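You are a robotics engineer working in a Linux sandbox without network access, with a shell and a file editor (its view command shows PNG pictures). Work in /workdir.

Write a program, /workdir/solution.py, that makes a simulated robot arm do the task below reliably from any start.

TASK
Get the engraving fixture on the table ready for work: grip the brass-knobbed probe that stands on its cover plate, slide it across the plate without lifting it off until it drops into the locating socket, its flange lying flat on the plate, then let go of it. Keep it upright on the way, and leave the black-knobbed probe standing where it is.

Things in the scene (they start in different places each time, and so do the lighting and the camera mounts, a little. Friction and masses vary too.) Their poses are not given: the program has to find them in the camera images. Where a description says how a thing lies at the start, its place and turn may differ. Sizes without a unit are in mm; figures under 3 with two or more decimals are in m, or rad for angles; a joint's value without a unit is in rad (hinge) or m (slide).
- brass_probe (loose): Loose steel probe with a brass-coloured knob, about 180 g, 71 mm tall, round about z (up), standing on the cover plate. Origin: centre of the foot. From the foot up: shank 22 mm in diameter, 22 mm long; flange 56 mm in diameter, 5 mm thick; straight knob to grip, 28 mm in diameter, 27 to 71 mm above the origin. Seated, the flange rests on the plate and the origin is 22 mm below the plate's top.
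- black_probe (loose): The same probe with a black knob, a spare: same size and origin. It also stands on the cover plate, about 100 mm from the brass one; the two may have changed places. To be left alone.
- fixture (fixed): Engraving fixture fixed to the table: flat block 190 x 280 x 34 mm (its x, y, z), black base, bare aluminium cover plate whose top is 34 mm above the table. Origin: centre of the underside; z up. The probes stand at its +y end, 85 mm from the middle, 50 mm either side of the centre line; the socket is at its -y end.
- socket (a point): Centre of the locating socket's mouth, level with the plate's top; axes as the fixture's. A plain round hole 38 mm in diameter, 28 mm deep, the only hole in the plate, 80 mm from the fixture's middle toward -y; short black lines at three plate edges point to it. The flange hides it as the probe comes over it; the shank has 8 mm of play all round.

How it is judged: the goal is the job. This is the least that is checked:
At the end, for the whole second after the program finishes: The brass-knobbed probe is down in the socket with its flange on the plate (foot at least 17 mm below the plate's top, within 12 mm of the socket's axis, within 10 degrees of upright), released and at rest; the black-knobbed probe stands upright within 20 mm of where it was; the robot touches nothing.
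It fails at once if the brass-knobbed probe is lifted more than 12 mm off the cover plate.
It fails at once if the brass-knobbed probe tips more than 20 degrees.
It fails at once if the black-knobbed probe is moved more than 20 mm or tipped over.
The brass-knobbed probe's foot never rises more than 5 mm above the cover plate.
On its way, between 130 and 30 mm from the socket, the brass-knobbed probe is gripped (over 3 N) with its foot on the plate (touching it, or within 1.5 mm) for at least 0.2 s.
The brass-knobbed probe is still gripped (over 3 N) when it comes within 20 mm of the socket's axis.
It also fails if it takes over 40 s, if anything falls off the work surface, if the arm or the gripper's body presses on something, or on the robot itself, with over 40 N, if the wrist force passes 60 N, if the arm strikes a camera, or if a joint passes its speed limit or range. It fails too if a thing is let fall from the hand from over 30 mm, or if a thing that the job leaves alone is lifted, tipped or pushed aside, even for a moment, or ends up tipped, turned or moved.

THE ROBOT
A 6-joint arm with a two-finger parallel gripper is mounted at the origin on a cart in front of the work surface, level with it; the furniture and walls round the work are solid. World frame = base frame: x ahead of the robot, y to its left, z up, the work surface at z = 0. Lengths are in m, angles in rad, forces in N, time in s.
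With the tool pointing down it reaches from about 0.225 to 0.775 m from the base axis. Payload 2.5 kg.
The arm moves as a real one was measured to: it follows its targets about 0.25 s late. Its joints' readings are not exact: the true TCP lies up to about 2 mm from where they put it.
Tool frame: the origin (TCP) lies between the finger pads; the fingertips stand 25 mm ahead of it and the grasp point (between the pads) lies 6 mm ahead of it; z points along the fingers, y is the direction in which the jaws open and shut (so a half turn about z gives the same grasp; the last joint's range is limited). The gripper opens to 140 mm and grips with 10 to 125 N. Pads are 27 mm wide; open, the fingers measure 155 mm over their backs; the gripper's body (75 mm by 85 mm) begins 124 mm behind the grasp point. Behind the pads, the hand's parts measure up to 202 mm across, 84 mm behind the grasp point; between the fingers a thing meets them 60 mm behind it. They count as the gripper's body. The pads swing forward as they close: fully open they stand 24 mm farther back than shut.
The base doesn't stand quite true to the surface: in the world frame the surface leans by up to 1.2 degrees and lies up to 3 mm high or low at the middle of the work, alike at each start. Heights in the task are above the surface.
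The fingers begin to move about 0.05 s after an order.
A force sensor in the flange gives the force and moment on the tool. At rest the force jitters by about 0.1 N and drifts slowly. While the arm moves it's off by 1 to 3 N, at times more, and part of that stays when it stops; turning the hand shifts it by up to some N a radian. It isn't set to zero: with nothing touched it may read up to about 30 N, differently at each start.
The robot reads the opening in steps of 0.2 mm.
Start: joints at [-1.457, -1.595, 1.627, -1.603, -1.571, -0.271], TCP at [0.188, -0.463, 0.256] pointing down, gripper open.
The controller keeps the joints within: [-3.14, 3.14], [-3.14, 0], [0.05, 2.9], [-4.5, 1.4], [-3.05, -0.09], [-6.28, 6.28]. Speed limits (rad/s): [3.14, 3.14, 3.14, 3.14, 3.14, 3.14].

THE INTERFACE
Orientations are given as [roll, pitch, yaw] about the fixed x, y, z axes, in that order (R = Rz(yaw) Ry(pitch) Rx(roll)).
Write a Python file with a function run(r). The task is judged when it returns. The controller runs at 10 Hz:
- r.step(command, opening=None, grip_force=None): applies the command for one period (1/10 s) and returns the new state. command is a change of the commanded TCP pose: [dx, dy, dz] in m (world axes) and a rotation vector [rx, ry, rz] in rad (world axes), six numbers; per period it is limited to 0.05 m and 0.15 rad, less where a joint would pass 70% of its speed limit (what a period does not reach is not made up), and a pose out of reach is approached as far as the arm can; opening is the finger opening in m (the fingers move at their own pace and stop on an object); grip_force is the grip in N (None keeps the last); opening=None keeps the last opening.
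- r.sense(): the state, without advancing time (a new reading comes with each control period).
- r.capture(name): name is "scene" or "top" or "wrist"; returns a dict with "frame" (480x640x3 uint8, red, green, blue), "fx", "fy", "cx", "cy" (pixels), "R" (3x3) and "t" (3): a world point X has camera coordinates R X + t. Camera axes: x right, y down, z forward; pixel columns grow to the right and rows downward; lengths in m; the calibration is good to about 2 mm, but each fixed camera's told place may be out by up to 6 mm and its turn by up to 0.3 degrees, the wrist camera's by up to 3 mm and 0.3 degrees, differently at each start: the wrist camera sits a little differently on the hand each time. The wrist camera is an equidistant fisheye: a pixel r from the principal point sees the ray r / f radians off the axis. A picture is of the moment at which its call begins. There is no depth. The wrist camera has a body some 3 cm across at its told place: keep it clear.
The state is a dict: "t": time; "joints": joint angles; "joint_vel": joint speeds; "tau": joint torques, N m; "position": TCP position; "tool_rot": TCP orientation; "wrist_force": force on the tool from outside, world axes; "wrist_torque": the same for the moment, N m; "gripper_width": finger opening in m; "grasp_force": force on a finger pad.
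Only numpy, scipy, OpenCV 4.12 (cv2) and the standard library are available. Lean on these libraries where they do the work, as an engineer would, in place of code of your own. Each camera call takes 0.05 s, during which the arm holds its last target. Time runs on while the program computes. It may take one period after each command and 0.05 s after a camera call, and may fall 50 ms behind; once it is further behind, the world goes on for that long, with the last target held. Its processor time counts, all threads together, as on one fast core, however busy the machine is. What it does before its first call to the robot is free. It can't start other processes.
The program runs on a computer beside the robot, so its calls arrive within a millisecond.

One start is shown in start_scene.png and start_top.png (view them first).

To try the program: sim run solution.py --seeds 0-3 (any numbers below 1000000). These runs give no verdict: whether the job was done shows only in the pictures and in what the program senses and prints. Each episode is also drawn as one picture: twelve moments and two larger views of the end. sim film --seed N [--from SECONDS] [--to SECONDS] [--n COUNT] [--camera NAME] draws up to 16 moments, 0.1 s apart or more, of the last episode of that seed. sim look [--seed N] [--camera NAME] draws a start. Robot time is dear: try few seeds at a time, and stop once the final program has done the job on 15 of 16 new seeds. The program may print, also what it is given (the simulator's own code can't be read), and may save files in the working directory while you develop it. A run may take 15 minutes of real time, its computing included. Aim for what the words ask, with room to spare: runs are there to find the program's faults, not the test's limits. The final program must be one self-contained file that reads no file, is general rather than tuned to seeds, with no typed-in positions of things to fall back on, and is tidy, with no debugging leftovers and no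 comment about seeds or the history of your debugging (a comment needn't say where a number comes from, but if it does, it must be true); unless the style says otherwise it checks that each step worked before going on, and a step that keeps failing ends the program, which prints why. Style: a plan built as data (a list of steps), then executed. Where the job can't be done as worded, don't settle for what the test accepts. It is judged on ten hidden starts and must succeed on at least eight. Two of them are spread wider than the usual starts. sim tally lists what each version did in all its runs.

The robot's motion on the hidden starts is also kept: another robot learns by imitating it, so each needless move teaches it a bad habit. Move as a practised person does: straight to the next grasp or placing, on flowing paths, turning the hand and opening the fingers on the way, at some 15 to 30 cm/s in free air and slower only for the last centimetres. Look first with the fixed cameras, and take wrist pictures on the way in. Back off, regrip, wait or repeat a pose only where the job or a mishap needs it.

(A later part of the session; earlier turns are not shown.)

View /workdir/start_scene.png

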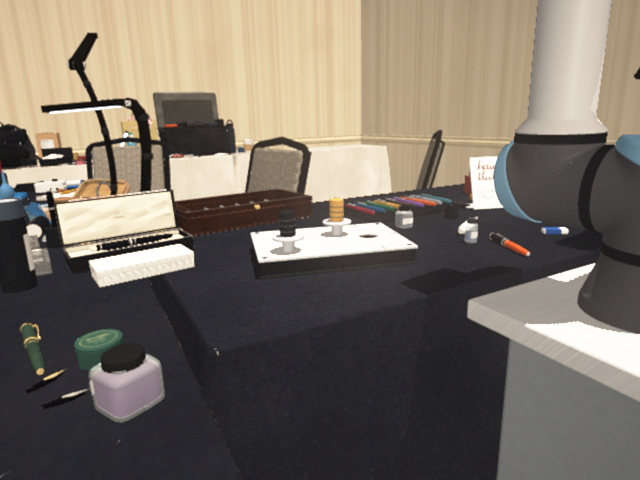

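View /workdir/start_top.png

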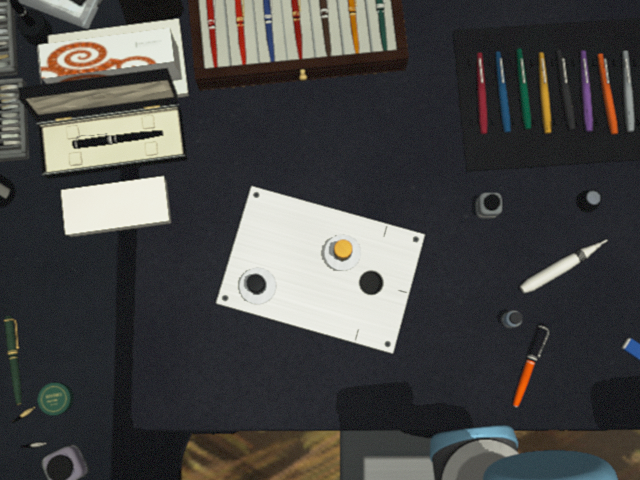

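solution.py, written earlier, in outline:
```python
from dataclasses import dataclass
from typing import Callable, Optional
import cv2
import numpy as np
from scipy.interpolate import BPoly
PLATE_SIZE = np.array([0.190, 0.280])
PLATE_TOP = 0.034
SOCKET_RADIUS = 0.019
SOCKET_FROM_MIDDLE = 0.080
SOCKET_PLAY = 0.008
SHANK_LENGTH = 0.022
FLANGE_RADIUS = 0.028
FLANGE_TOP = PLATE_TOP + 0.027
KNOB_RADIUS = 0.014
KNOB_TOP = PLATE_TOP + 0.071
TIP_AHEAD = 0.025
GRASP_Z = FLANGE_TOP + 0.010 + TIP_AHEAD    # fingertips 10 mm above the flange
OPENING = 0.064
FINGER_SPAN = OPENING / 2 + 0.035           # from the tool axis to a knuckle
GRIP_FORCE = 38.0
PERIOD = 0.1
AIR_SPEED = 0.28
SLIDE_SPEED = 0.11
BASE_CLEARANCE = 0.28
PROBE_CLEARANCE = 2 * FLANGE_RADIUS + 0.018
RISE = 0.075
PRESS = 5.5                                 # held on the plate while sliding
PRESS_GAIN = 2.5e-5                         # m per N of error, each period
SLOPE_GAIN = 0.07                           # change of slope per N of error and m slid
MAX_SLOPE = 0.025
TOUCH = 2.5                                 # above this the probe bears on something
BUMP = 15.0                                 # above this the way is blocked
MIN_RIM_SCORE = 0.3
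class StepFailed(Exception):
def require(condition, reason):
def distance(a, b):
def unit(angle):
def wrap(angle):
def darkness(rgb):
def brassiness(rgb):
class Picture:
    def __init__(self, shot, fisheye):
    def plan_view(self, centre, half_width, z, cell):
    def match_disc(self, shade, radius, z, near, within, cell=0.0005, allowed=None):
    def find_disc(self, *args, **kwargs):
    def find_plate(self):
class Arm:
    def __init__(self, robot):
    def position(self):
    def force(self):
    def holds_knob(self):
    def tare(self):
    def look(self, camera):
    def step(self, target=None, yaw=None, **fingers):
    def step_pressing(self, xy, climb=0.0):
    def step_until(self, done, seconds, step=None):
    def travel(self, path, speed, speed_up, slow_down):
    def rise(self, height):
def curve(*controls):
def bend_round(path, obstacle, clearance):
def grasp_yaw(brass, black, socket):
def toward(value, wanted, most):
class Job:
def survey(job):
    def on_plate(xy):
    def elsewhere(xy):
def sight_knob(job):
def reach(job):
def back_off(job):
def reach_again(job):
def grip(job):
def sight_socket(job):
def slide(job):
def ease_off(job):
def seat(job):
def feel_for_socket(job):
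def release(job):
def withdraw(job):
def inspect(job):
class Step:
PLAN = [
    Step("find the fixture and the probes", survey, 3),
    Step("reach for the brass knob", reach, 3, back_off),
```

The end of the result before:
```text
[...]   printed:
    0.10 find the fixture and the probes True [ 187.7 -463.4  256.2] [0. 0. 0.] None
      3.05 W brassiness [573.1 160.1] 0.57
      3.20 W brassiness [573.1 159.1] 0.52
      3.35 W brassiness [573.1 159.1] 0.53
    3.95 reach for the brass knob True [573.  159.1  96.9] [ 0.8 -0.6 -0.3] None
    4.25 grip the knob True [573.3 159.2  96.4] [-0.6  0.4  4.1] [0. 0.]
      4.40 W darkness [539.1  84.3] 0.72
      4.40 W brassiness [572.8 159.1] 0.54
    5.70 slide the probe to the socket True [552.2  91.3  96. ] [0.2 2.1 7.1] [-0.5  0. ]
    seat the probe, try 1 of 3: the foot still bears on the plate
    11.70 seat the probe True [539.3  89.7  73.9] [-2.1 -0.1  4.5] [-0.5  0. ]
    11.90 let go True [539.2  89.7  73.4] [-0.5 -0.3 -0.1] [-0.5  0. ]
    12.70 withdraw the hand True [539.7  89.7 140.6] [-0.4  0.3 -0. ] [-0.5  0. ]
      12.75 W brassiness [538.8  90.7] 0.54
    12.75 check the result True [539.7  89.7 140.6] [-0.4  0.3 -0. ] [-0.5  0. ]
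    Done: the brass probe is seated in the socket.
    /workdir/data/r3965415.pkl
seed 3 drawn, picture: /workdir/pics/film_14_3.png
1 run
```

```bash
cd /workdir; cat > f.py <<'E'
import pickle,sys,numpy as np
np.set_printoptions(precision=1,suppress=True,linewidth=250)
for f in sys.argv[1:]:
  L=pickle.load(open(f,'rb'))['log']; z=[s for s in L if s['step'].startswith('reach')][-1]['wrist_force']
  for k in ('slide','seat'): print(k,np.array([s['wrist_force'][2]-z[2] for s in L if s['step'].startswith(k)]))
  p=np.array([s['position'] for s in L]);t=np.array([s['t'] for s in L]); print('v',(np.linalg.norm(np.diff(p,axis=0),axis=1)/np.diff(t)*100).round().astype(int))
E
python3 f.py data/r3942787.pkl data/r3942727.pkl data/r3943669.pkl data/r3944336.pkl data/r3965415.pkl
for s in 20 21 22 23 24 25 26 27 28 29 30 31; do sim look --seed $s --camera top; done | awk '{print $2}' > looks.txt
python3 -c "
import cv2,numpy as np
im=[cv2.resize(cv2.imread(l.strip()),(480,360)) for l in open('looks.txt')]
cv2.imwrite('m.png',np.vstack([np.hstack(im[i:i+4]) for i in (0,4,8)]))"
```

View /workdir/m.png

```text
slide [ 3.6  3.3  2.3  2.6  2.1  0.8  0.4  0.6  0.6  2.5  4.1  4.6  4.6  2.5 -1.6]
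seat [-1.9 -1.7 -1.8 -1.8 -1.5 -1.5 -1.4 -1.8 -0.7 -1.8 -1.5  4.5]
v [ 2  6 11 16 21 25 26 27 28 28 28 28 28 28 28 28 28 28 28 28 28 28 28 28 28 28 28 28 28 26 22 18 14 12  9  6  3  1  1  0  0  0  1  2  4  6  8 10 10 10  9  8  6  5  4  3  1  1  1  1  2  3  4  4  3  2  1  0  0  0  0  2  6 10 14 15 12  8]
slide [ 4.4  3.5  3.2  2.8  3.3  3.2  2.7  2.6  3.8  3.2  5.3  6.5  6.8  7.9  8.1  8.3  8.6  8.9  6.8  5.7  1.4 -2.4]
seat [-2.2 -2.1 -1.9 -1.9 -2.  -2.7 -1.4 -3.  -2.6 -2.4 -1.9  4.5]
v [ 2  6 11 16 21 25 26 27 28 28 28 28 28 28 28 28 28 28 28 28 28 28 28 28 28 28 28 28 28 28 28 27 24 20 15 12  9  6  3  2  1  0  0  0  0  2  4  5  7  9 10 11 11 11 10 10 11 11 10  9  8  6  5  3  3  1  1  1  1  2  3  4  4  3  2  1  0  0  0  0  2  6 10
 14 15 12  8]
slide [ 6.8  5.   4.4  3.6  2.9  2.5  1.1  0.5  1.6  1.9  3.6  3.9  3.2 -1.5]
seat [-1.8 -2.  -1.8 -1.9 -2.1 -1.4 -1.  -2.1 -2.3 -2.3 -2.2  2.3  6.8]
v [ 2  6 11 16 21 25 26 27 28 28 28 28 28 28 28 28 28 28 28 28 28 28 28 28 28 27 25 21 16 13 10  8  4  2  1  0  0  0  1  2  4  6  8 10 10  9  8  7  5  4  3  1  1  1  1  2  3  4  4  3  2  1  1  0  0  0  0  2  6 10 14 15 12  8]
slide [ 2.8  2.6  3.2  2.4  1.8  3.1  2.2  3.7  1.6  3.2  4.5  5.6  7.   6.6  6.6  5.  -2.3]
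seat [-1.8 -1.1 -1.9 -1.7 -1.8 -2.  -1.8 -2.  -1.7 -1.7 -1.8  4.8]
v [ 2  6 11 16 21 25 26 27 28 28 28 28 28 28 28 28 28 28 28 28 28 28 28 28 28 28 28 28 28 28 27 26 21 17 14 11  8  5  2  1  1  0  0  0  1  2  4  5  7  9  9 11 11 10  9  8  7  5  4  3  1  1  1  1  2  3  4  4  3  2  1  0  0  0  0  2  6 10 14 15 12  8]
slide [4.2 4.2 4.6 4.6 2.6 3.1 3.4 4.2 4.7 5.1 6.4 6.1 6.7 7.1]
seat [ 6.4  6.1  5.8  5.7  5.9  7.2  6.1  5.1  5.1  4.5  4.2  4.1  5.2  6.   7.   7.6  8.1  8.5  8.6  7.8  6.8  6.4  5.5  4.9  4.2  4.7  4.3  3.8  3.8  3.8  3.8  3.5  3.7  3.9  4.   4.7  4.4  5.   4.8  4.6  4.6  4.8  4.2  3.8 -0.  -1.9 -2.4 -1.4 -1.9
 -2.  -1.6 -1.9 -2.  -2.1 -1.9 -2.7 -2.2 -2.3  1.9  4.5]
v [ 2  6 11 16 21 25 26 27 28 28 28 28 28 28 28 28 28 28 28 28 28 28 28 28 28 28 27 25 21 17 14 11  8  5  2  1  1  0  0  0  1  2  4  6  7  8  9  8  7  6  5  4  3  2  1  0  0  0  0  0  1  1  1  1  1  1  1  1  1  1  1  1  1  1  1  1  1  1  1  1  1  1  1
  1  1  1  1  1  1  1  1  1  1  1  1  1  1  2  2  0  1  1  1  2  3  4  4  3  2  1  1  0  0  0  0  0  2  6 10 14 15 12  8]
```

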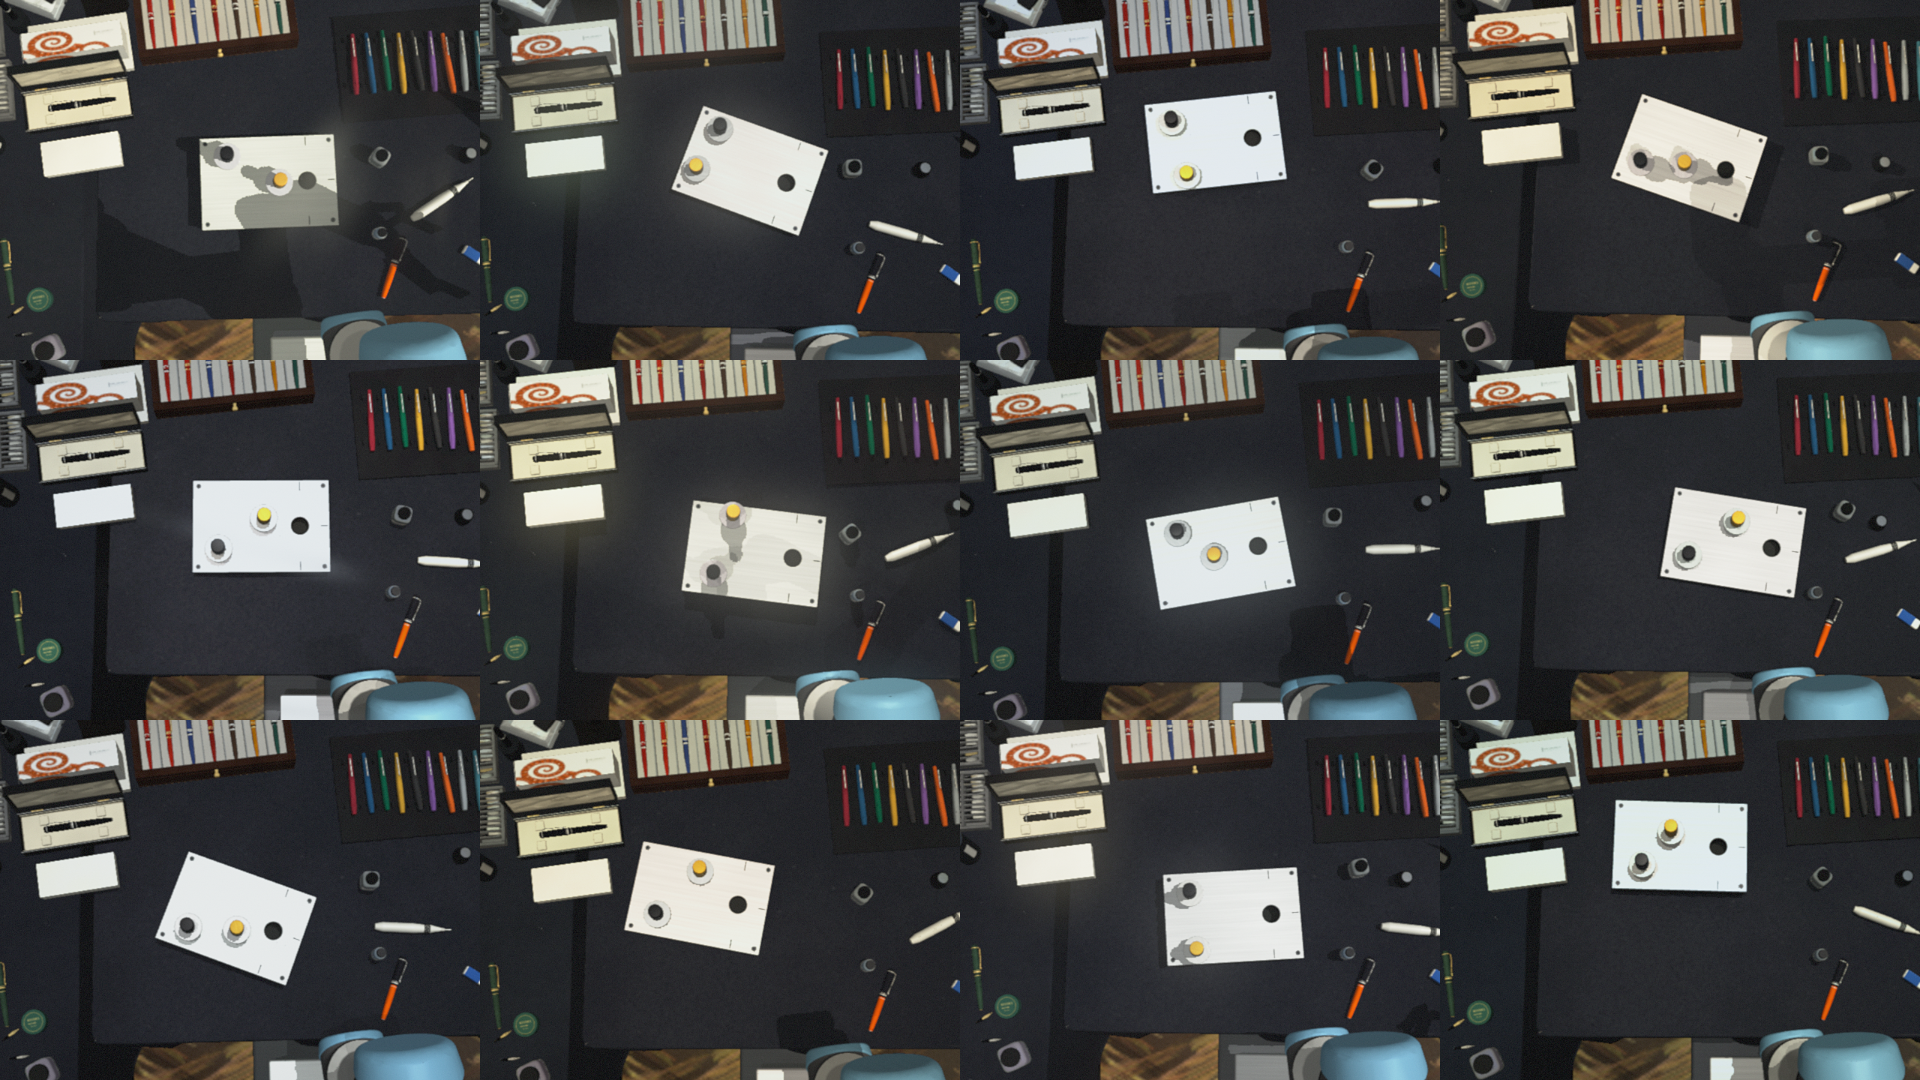

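```bash
cd /workdir; for s in $(seq 32 99); do sim look --seed $s --camera top; done | awk '{print $2}' >> looks.txt
cat > t3.py <<'E'
from solution import *
import pickle
om=Picture.match_disc; sc=[]
def m(self,*a,**k):
    c,s=om(self,*a,**k); sc.append((s,distance(c,a[3]) if len(a)>3 else 0)); return c,s
Picture.match_disc=m
class A:
    def __init__(s,shot): s.shot=shot
    def look(s,c): return Picture(s.shot,False)
base=pickle.load(open('data/s1.pkl','rb'))['top']; o=[]
for i,l in enumerate(open('looks.txt')):
    im=cv2.imread(l.strip()); j=Job(A(dict(base,frame=im[...,::-1].copy()))); sc.clear()
    try: survey(j)
    except StepFailed as e: print(i+20,'FAIL',e,sc); o.append(cv2.resize(im,(190,190))); continue
    print(i+20,' '.join('%.2f'%s[0] for s in sc),'off %.1f'%(1000*max(sc[:2])[1]),'d_sock %.0f d_black %.0f'%(1000*distance(j.brass,j.socket),1000*distance(j.brass,j.black)),'turn %.0f'%np.degrees(grasp_yaw(j.brass,j.black,j.socket)-np.arctan2(*(j.socket-j.brass)[::-1])),'bend %.0f'%(1000*np.abs(bend_round(curve(j.brass,j.socket),j.black,PROBE_CLEARANCE)-curve(j.brass,j.socket)).max()),j.brass.round(2))
    ps=[]
    for p,z,c in ((j.brass,KNOB_TOP,(0,0,255)),(j.black,KNOB_TOP,(0,255,0)),(j.socket,PLATE_TOP,(255,128,0))):
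        q=np.array(base['R'])@[*p,z]+base['t']; u=(q[:2]/q[2]*base['fx']+[base['cx'],base['cy']]).round().astype(int); cv2.circle(im,tuple(u.tolist()),3,c,-1); ps.append(u)
    c=(ps[1]+ps[2])/2; o.append(cv2.resize(cv2.getRectSubPix(im,(240,240),tuple(c.tolist())),(190,190)))
cv2.imwrite('m.png',np.vstack([np.hstack(o[i:i+10]) for i in range(0,80,10)]))
E
python3 t3.py
```

View /workdir/m.png

```text
20 0.01 0.53 0.54 0.60 off 1.6 d_sock 60 d_black 115 turn 0 bend 0 [0.44 0.15]
21 0.02 0.62 0.51 0.45 off 2.2 d_sock 182 d_black 92 turn 0 bend 0 [0.47 0.27]
22 0.04 0.61 0.54 0.58 off 2.5 d_sock 158 d_black 110 turn 0 bend 0 [0.46 0.25]
23 0.00 0.58 0.53 0.61 off 2.0 d_sock 85 d_black 84 turn 0 bend 0 [0.48 0.22]
24 0.01 0.65 0.54 0.57 off 1.0 d_sock 75 d_black 110 turn 0 bend 0 [0.49 0.18]
25 0.01 0.59 0.50 0.54 off 3.9 d_sock 147 d_black 125 turn 0 bend 0 [0.5 0.2]
26 0.00 0.63 0.53 0.54 off 1.6 d_sock 94 d_black 84 turn 0 bend 0 [0.42 0.2 ]
27 0.01 0.61 0.54 0.64 off 2.5 d_sock 87 d_black 119 turn 0 bend 0 [0.48 0.11]
28 0.01 0.67 0.55 0.63 off 0.7 d_sock 74 d_black 95 turn 0 bend 0 [0.39 0.24]
29 0.00 0.63 0.54 0.66 off 2.1 d_sock 98 d_black 121 turn 0 bend 0 [0.51 0.27]
30 0.02 0.62 0.52 0.57 off 1.5 d_sock 170 d_black 111 turn 0 bend 0 [0.35 0.24]
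31 0.01 0.64 0.52 0.55 off 2.0 d_sock 99 d_black 90 turn 0 bend 0 [0.59 0.24]
32 0.00 0.60 0.52 0.57 off 2.1 d_sock 92 d_black 93 turn 0 bend 0 [0.56 0.22]
33 0.00 0.63 0.55 0.62 off 2.1 d_sock 96 d_black 110 turn 0 bend 0 [0.44 0.29]
34 0.00 0.61 0.47 0.46 off 1.1 d_sock 91 d_black 109 turn 0 bend 0 [0.42 0.28]
35 0.01 0.62 0.48 0.48 off 1.1 d_sock 59 d_black 122 turn 0 bend 0 [0.45 0.11]
36 0.01 0.61 0.51 0.57 off 2.0 d_sock 71 d_black 98 turn 0 bend 0 [0.37 0.21]
37 0.00 0.62 0.53 0.60 off 1.6 d_sock 81 d_black 89 turn 0 bend 0 [0.54 0.19]
38 0.04 0.66 0.52 0.54 off 0.5 d_sock 107 d_black 94 turn 0 bend 0 [0.35 0.22]
39 0.00 0.65 0.56 0.62 off 1.5 d_sock 67 d_black 118 turn 0 bend 0 [0.41 0.17]
40 0.00 0.65 0.51 0.49 off 1.0 d_sock 93 d_black 125 turn 0 bend 0 [0.49 0.18]
41 0.05 0.61 0.49 0.40 off 3.2 d_sock 193 d_black 110 turn 0 bend 0 [0.43 0.3 ]
42 0.01 0.60 0.49 0.51 off 1.5 d_sock 117 d_black 85 turn 0 bend 0 [0.42 0.3 ]
43 0.02 0.66 0.51 0.61 off 1.6 d_sock 92 d_black 130 turn 0 bend 0 [0.47 0.14]
44 0.00 0.65 0.51 0.64 off 0.0 d_sock 199 d_black 98 turn 0 bend 0 [0.52 0.29]
45 0.02 0.64 0.54 0.61 off 1.5 d_sock 92 d_black 101 turn 0 bend 0 [0.38 0.28]
46 0.02 0.66 0.53 0.62 off 0.7 d_sock 101 d_black 99 turn 0 bend 0 [0.46 0.24]
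47 0.01 0.70 0.54 0.64 off 0.5 d_sock 141 d_black 112 turn 0 bend 0 [0.54 0.24]
48 0.00 0.61 0.51 0.61 off 2.5 d_sock 104 d_black 106 turn 0 bend 0 [0.42 0.19]
49 0.00 0.62 0.51 0.52 off 1.5 d_sock 115 d_black 116 turn 0 bend 0 [0.46 0.14]
50 0.03 0.62 0.52 0.61 off 2.2 d_sock 161 d_black 99 turn 0 bend 0 [0.41 0.26]
51 0.00 0.66 0.54 0.55 off 0.5 d_sock 57 d_black 143 turn 0 bend 0 [0.45 0.2 ]
52 0.00 0.60 0.54 0.64 off 2.1 d_sock 86 d_black 115 turn 0 bend 0 [0.48 0.18]
53 0.02 0.65 0.51 0.55 off 1.6 d_sock 145 d_black 90 turn -10 bend 0 [0.52 0.23]
54 0.00 0.56 0.47 0.47 off 2.5 d_sock 120 d_black 112 turn 0 bend 0 [0.4  0.28]
55 0.08 0.67 0.52 0.54 off 0.7 d_sock 86 d_black 81 turn 0 bend 0 [0.52 0.23]
56 0.00 0.62 0.54 0.63 off 2.1 d_sock 92 d_black 104 turn 0 bend 0 [0.5  0.21]
57 0.02 0.63 0.56 0.60 off 2.0 d_sock 137 d_black 113 turn 0 bend 0 [0.36 0.29]
58 0.03 0.59 0.52 0.47 off 1.1 d_sock 154 d_black 87 turn 15 bend 0 [0.44 0.32]
59 0.04 0.62 0.55 0.53 off 2.0 d_sock 129 d_black 89 turn -5 bend 0 [0.38 0.27]
60 0.01 0.64 0.52 0.51 off 4.1 d_sock 150 d_black 122 turn 0 bend 0 [0.52 0.25]
61 0.04 0.67 0.54 0.53 off 1.0 d_sock 123 d_black 97 turn 0 bend 0 [0.55 0.2 ]
62 0.00 0.63 0.55 0.57 off 1.5 d_sock 105 d_black 131 turn 0 bend 0 [0.49 0.25]
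63 0.03 0.58 0.50 0.49 off 2.0 d_sock 177 d_black 87 turn 0 bend 0 [0.56 0.33]
64 0.05 0.64 0.53 0.55 off 1.5 d_sock 161 d_black 85 turn 5 bend 0 [0.49 0.28]
65 0.03 0.64 0.57 0.61 off 1.0 d_sock 134 d_black 105 turn 0 bend 0 [0.34 0.37]
66 0.00 0.60 0.54 0.60 off 2.5 d_sock 156 d_black 115 turn 0 bend 0 [0.38 0.28]
67 0.00 0.62 0.54 0.63 off 2.5 d_sock 70 d_black 98 turn 0 bend 0 [0.43 0.13]
68 0.02 0.58 0.51 0.55 off 2.0 d_sock 149 d_black 105 turn 0 bend 0 [0.44 0.24]
69 0.02 0.60 0.52 0.50 off 2.1 d_sock 81 d_black 119 turn 0 bend 0 [0.52 0.25]
70 0.00 0.60 0.51 0.52 off 2.5 d_sock 113 d_black 132 turn 0 bend 0 [0.44 0.29]
71 0.00 0.60 0.48 0.47 off 1.5 d_sock 77 d_black 90 turn 0 bend 0 [0.64 0.21]
72 0.00 0.60 0.51 0.51 off 1.6 d_sock 157 d_black 96 turn 0 bend 0 [0.54 0.22]
73 0.01 0.63 0.53 0.55 off 2.1 d_sock 161 d_black 119 turn 0 bend 0 [0.45 0.3 ]
74 0.01 0.65 0.53 0.55 off 0.5 d_sock 146 d_black 114 turn 0 bend 0 [0.48 0.22]
75 0.00 0.61 0.51 0.61 off 3.0 d_sock 193 d_black 104 turn 0 bend 0 [0.56 0.29]
76 0.06 0.66 0.54 0.57 off 0.5 d_sock 50 d_black 119 turn 0 bend 0 [0.58 0.17]
77 0.01 0.60 0.55 0.61 off 2.1 d_sock 97 d_black 124 turn 0 bend 0 [0.46 0.22]
78 0.01 0.66 0.59 0.65 off 1.1 d_sock 73 d_black 102 turn 0 bend 0 [0.39 0.28]
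79 0.00 0.61 0.45 0.42 off 1.1 d_sock 149 d_black 98 turn 0 bend 0 [0.55 0.24]
80 0.00 0.66 0.53 0.64 off 1.0 d_sock 54 d_black 111 turn 0 bend 0 [0.46 0.14]
81 0.04 0.59 0.49 0.50 off 2.5 d_sock 180 d_black 86 turn 0 bend 0 [0.47 0.25]
82 0.01 0.61 0.52 0.63 off 3.6 d_sock 188 d_black 117 turn 0 bend 0 [0.57 0.29]
83 0.00 0.62 0.49 0.45 off 0.5 d_sock 88 d_black 87 turn 0 bend 0 [0.56 0.23]
84 0.00 0.66 0.49 0.43 off 0.7 d_sock 197 d_black 104 turn 0 bend 0 [0.47 0.34]
85 0.00 0.62 0.50 0.45 off 1.0 d_sock 88 d_black 107 turn 0 bend 0 [0.56 0.17]
86 0.00 0.61 0.52 0.53 off 1.0 d_sock 60 d_black 123 turn 0 bend 0 [0.39 0.21]
87 0.07 0.63 0.52 0.63 off 2.0 d_sock 183 d_black 114 turn 0 bend 0 [0.34 0.24]
88 0.00 0.64 0.52 0.59 off 1.0 d_sock 119 d_black 93 turn 0 bend 0 [0.5  0.19]
89 0.01 0.64 0.55 0.59 off 1.6 d_sock 82 d_black 90 turn 0 bend 0 [0.47 0.28]
90 0.00 0.62 0.51 0.44 off 0.5 d_sock 99 d_black 119 turn 0 bend 0 [0.43 0.27]
91 0.00 0.68 0.55 0.58 off 0.5 d_sock 173 d_black 113 turn 0 bend 0 [0.46 0.35]
92 0.04 0.61 0.51 0.53 off 2.5 d_sock 166 d_black 90 turn -5 bend 0 [0.57 0.29]
93 0.00 0.57 0.49 0.52 off 2.5 d_sock 65 d_black 111 turn 0 bend 0 [0.41 0.24]
94 0.03 0.64 0.55 0.56 off 1.6 d_sock 137 d_black 101 turn 0 bend 0 [0.47 0.21]
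95 0.00 0.67 0.54 0.55 off 0.5 d_sock 109 d_black 128 turn 0 bend 0 [0.45 0.23]
96 0.01 0.59 0.53 0.52 off 2.5 d_sock 91 d_black 81 turn 0 bend 0 [0.37 0.21]
97 0.00 0.62 0.52 0.52 off 1.6 d_sock 76 d_black 100 turn 0 bend 0 [0.43 0.15]
98 0.03 0.60 0.50 0.50 off 2.1 d_sock 79 d_black 99 turn 0 bend 0 [0.56 0.21]
99 0.03 0.60 0.50 0.60 off 2.2 d_sock 142 d_black 94 turn -10 bend 0 [0.45 0.24]
```

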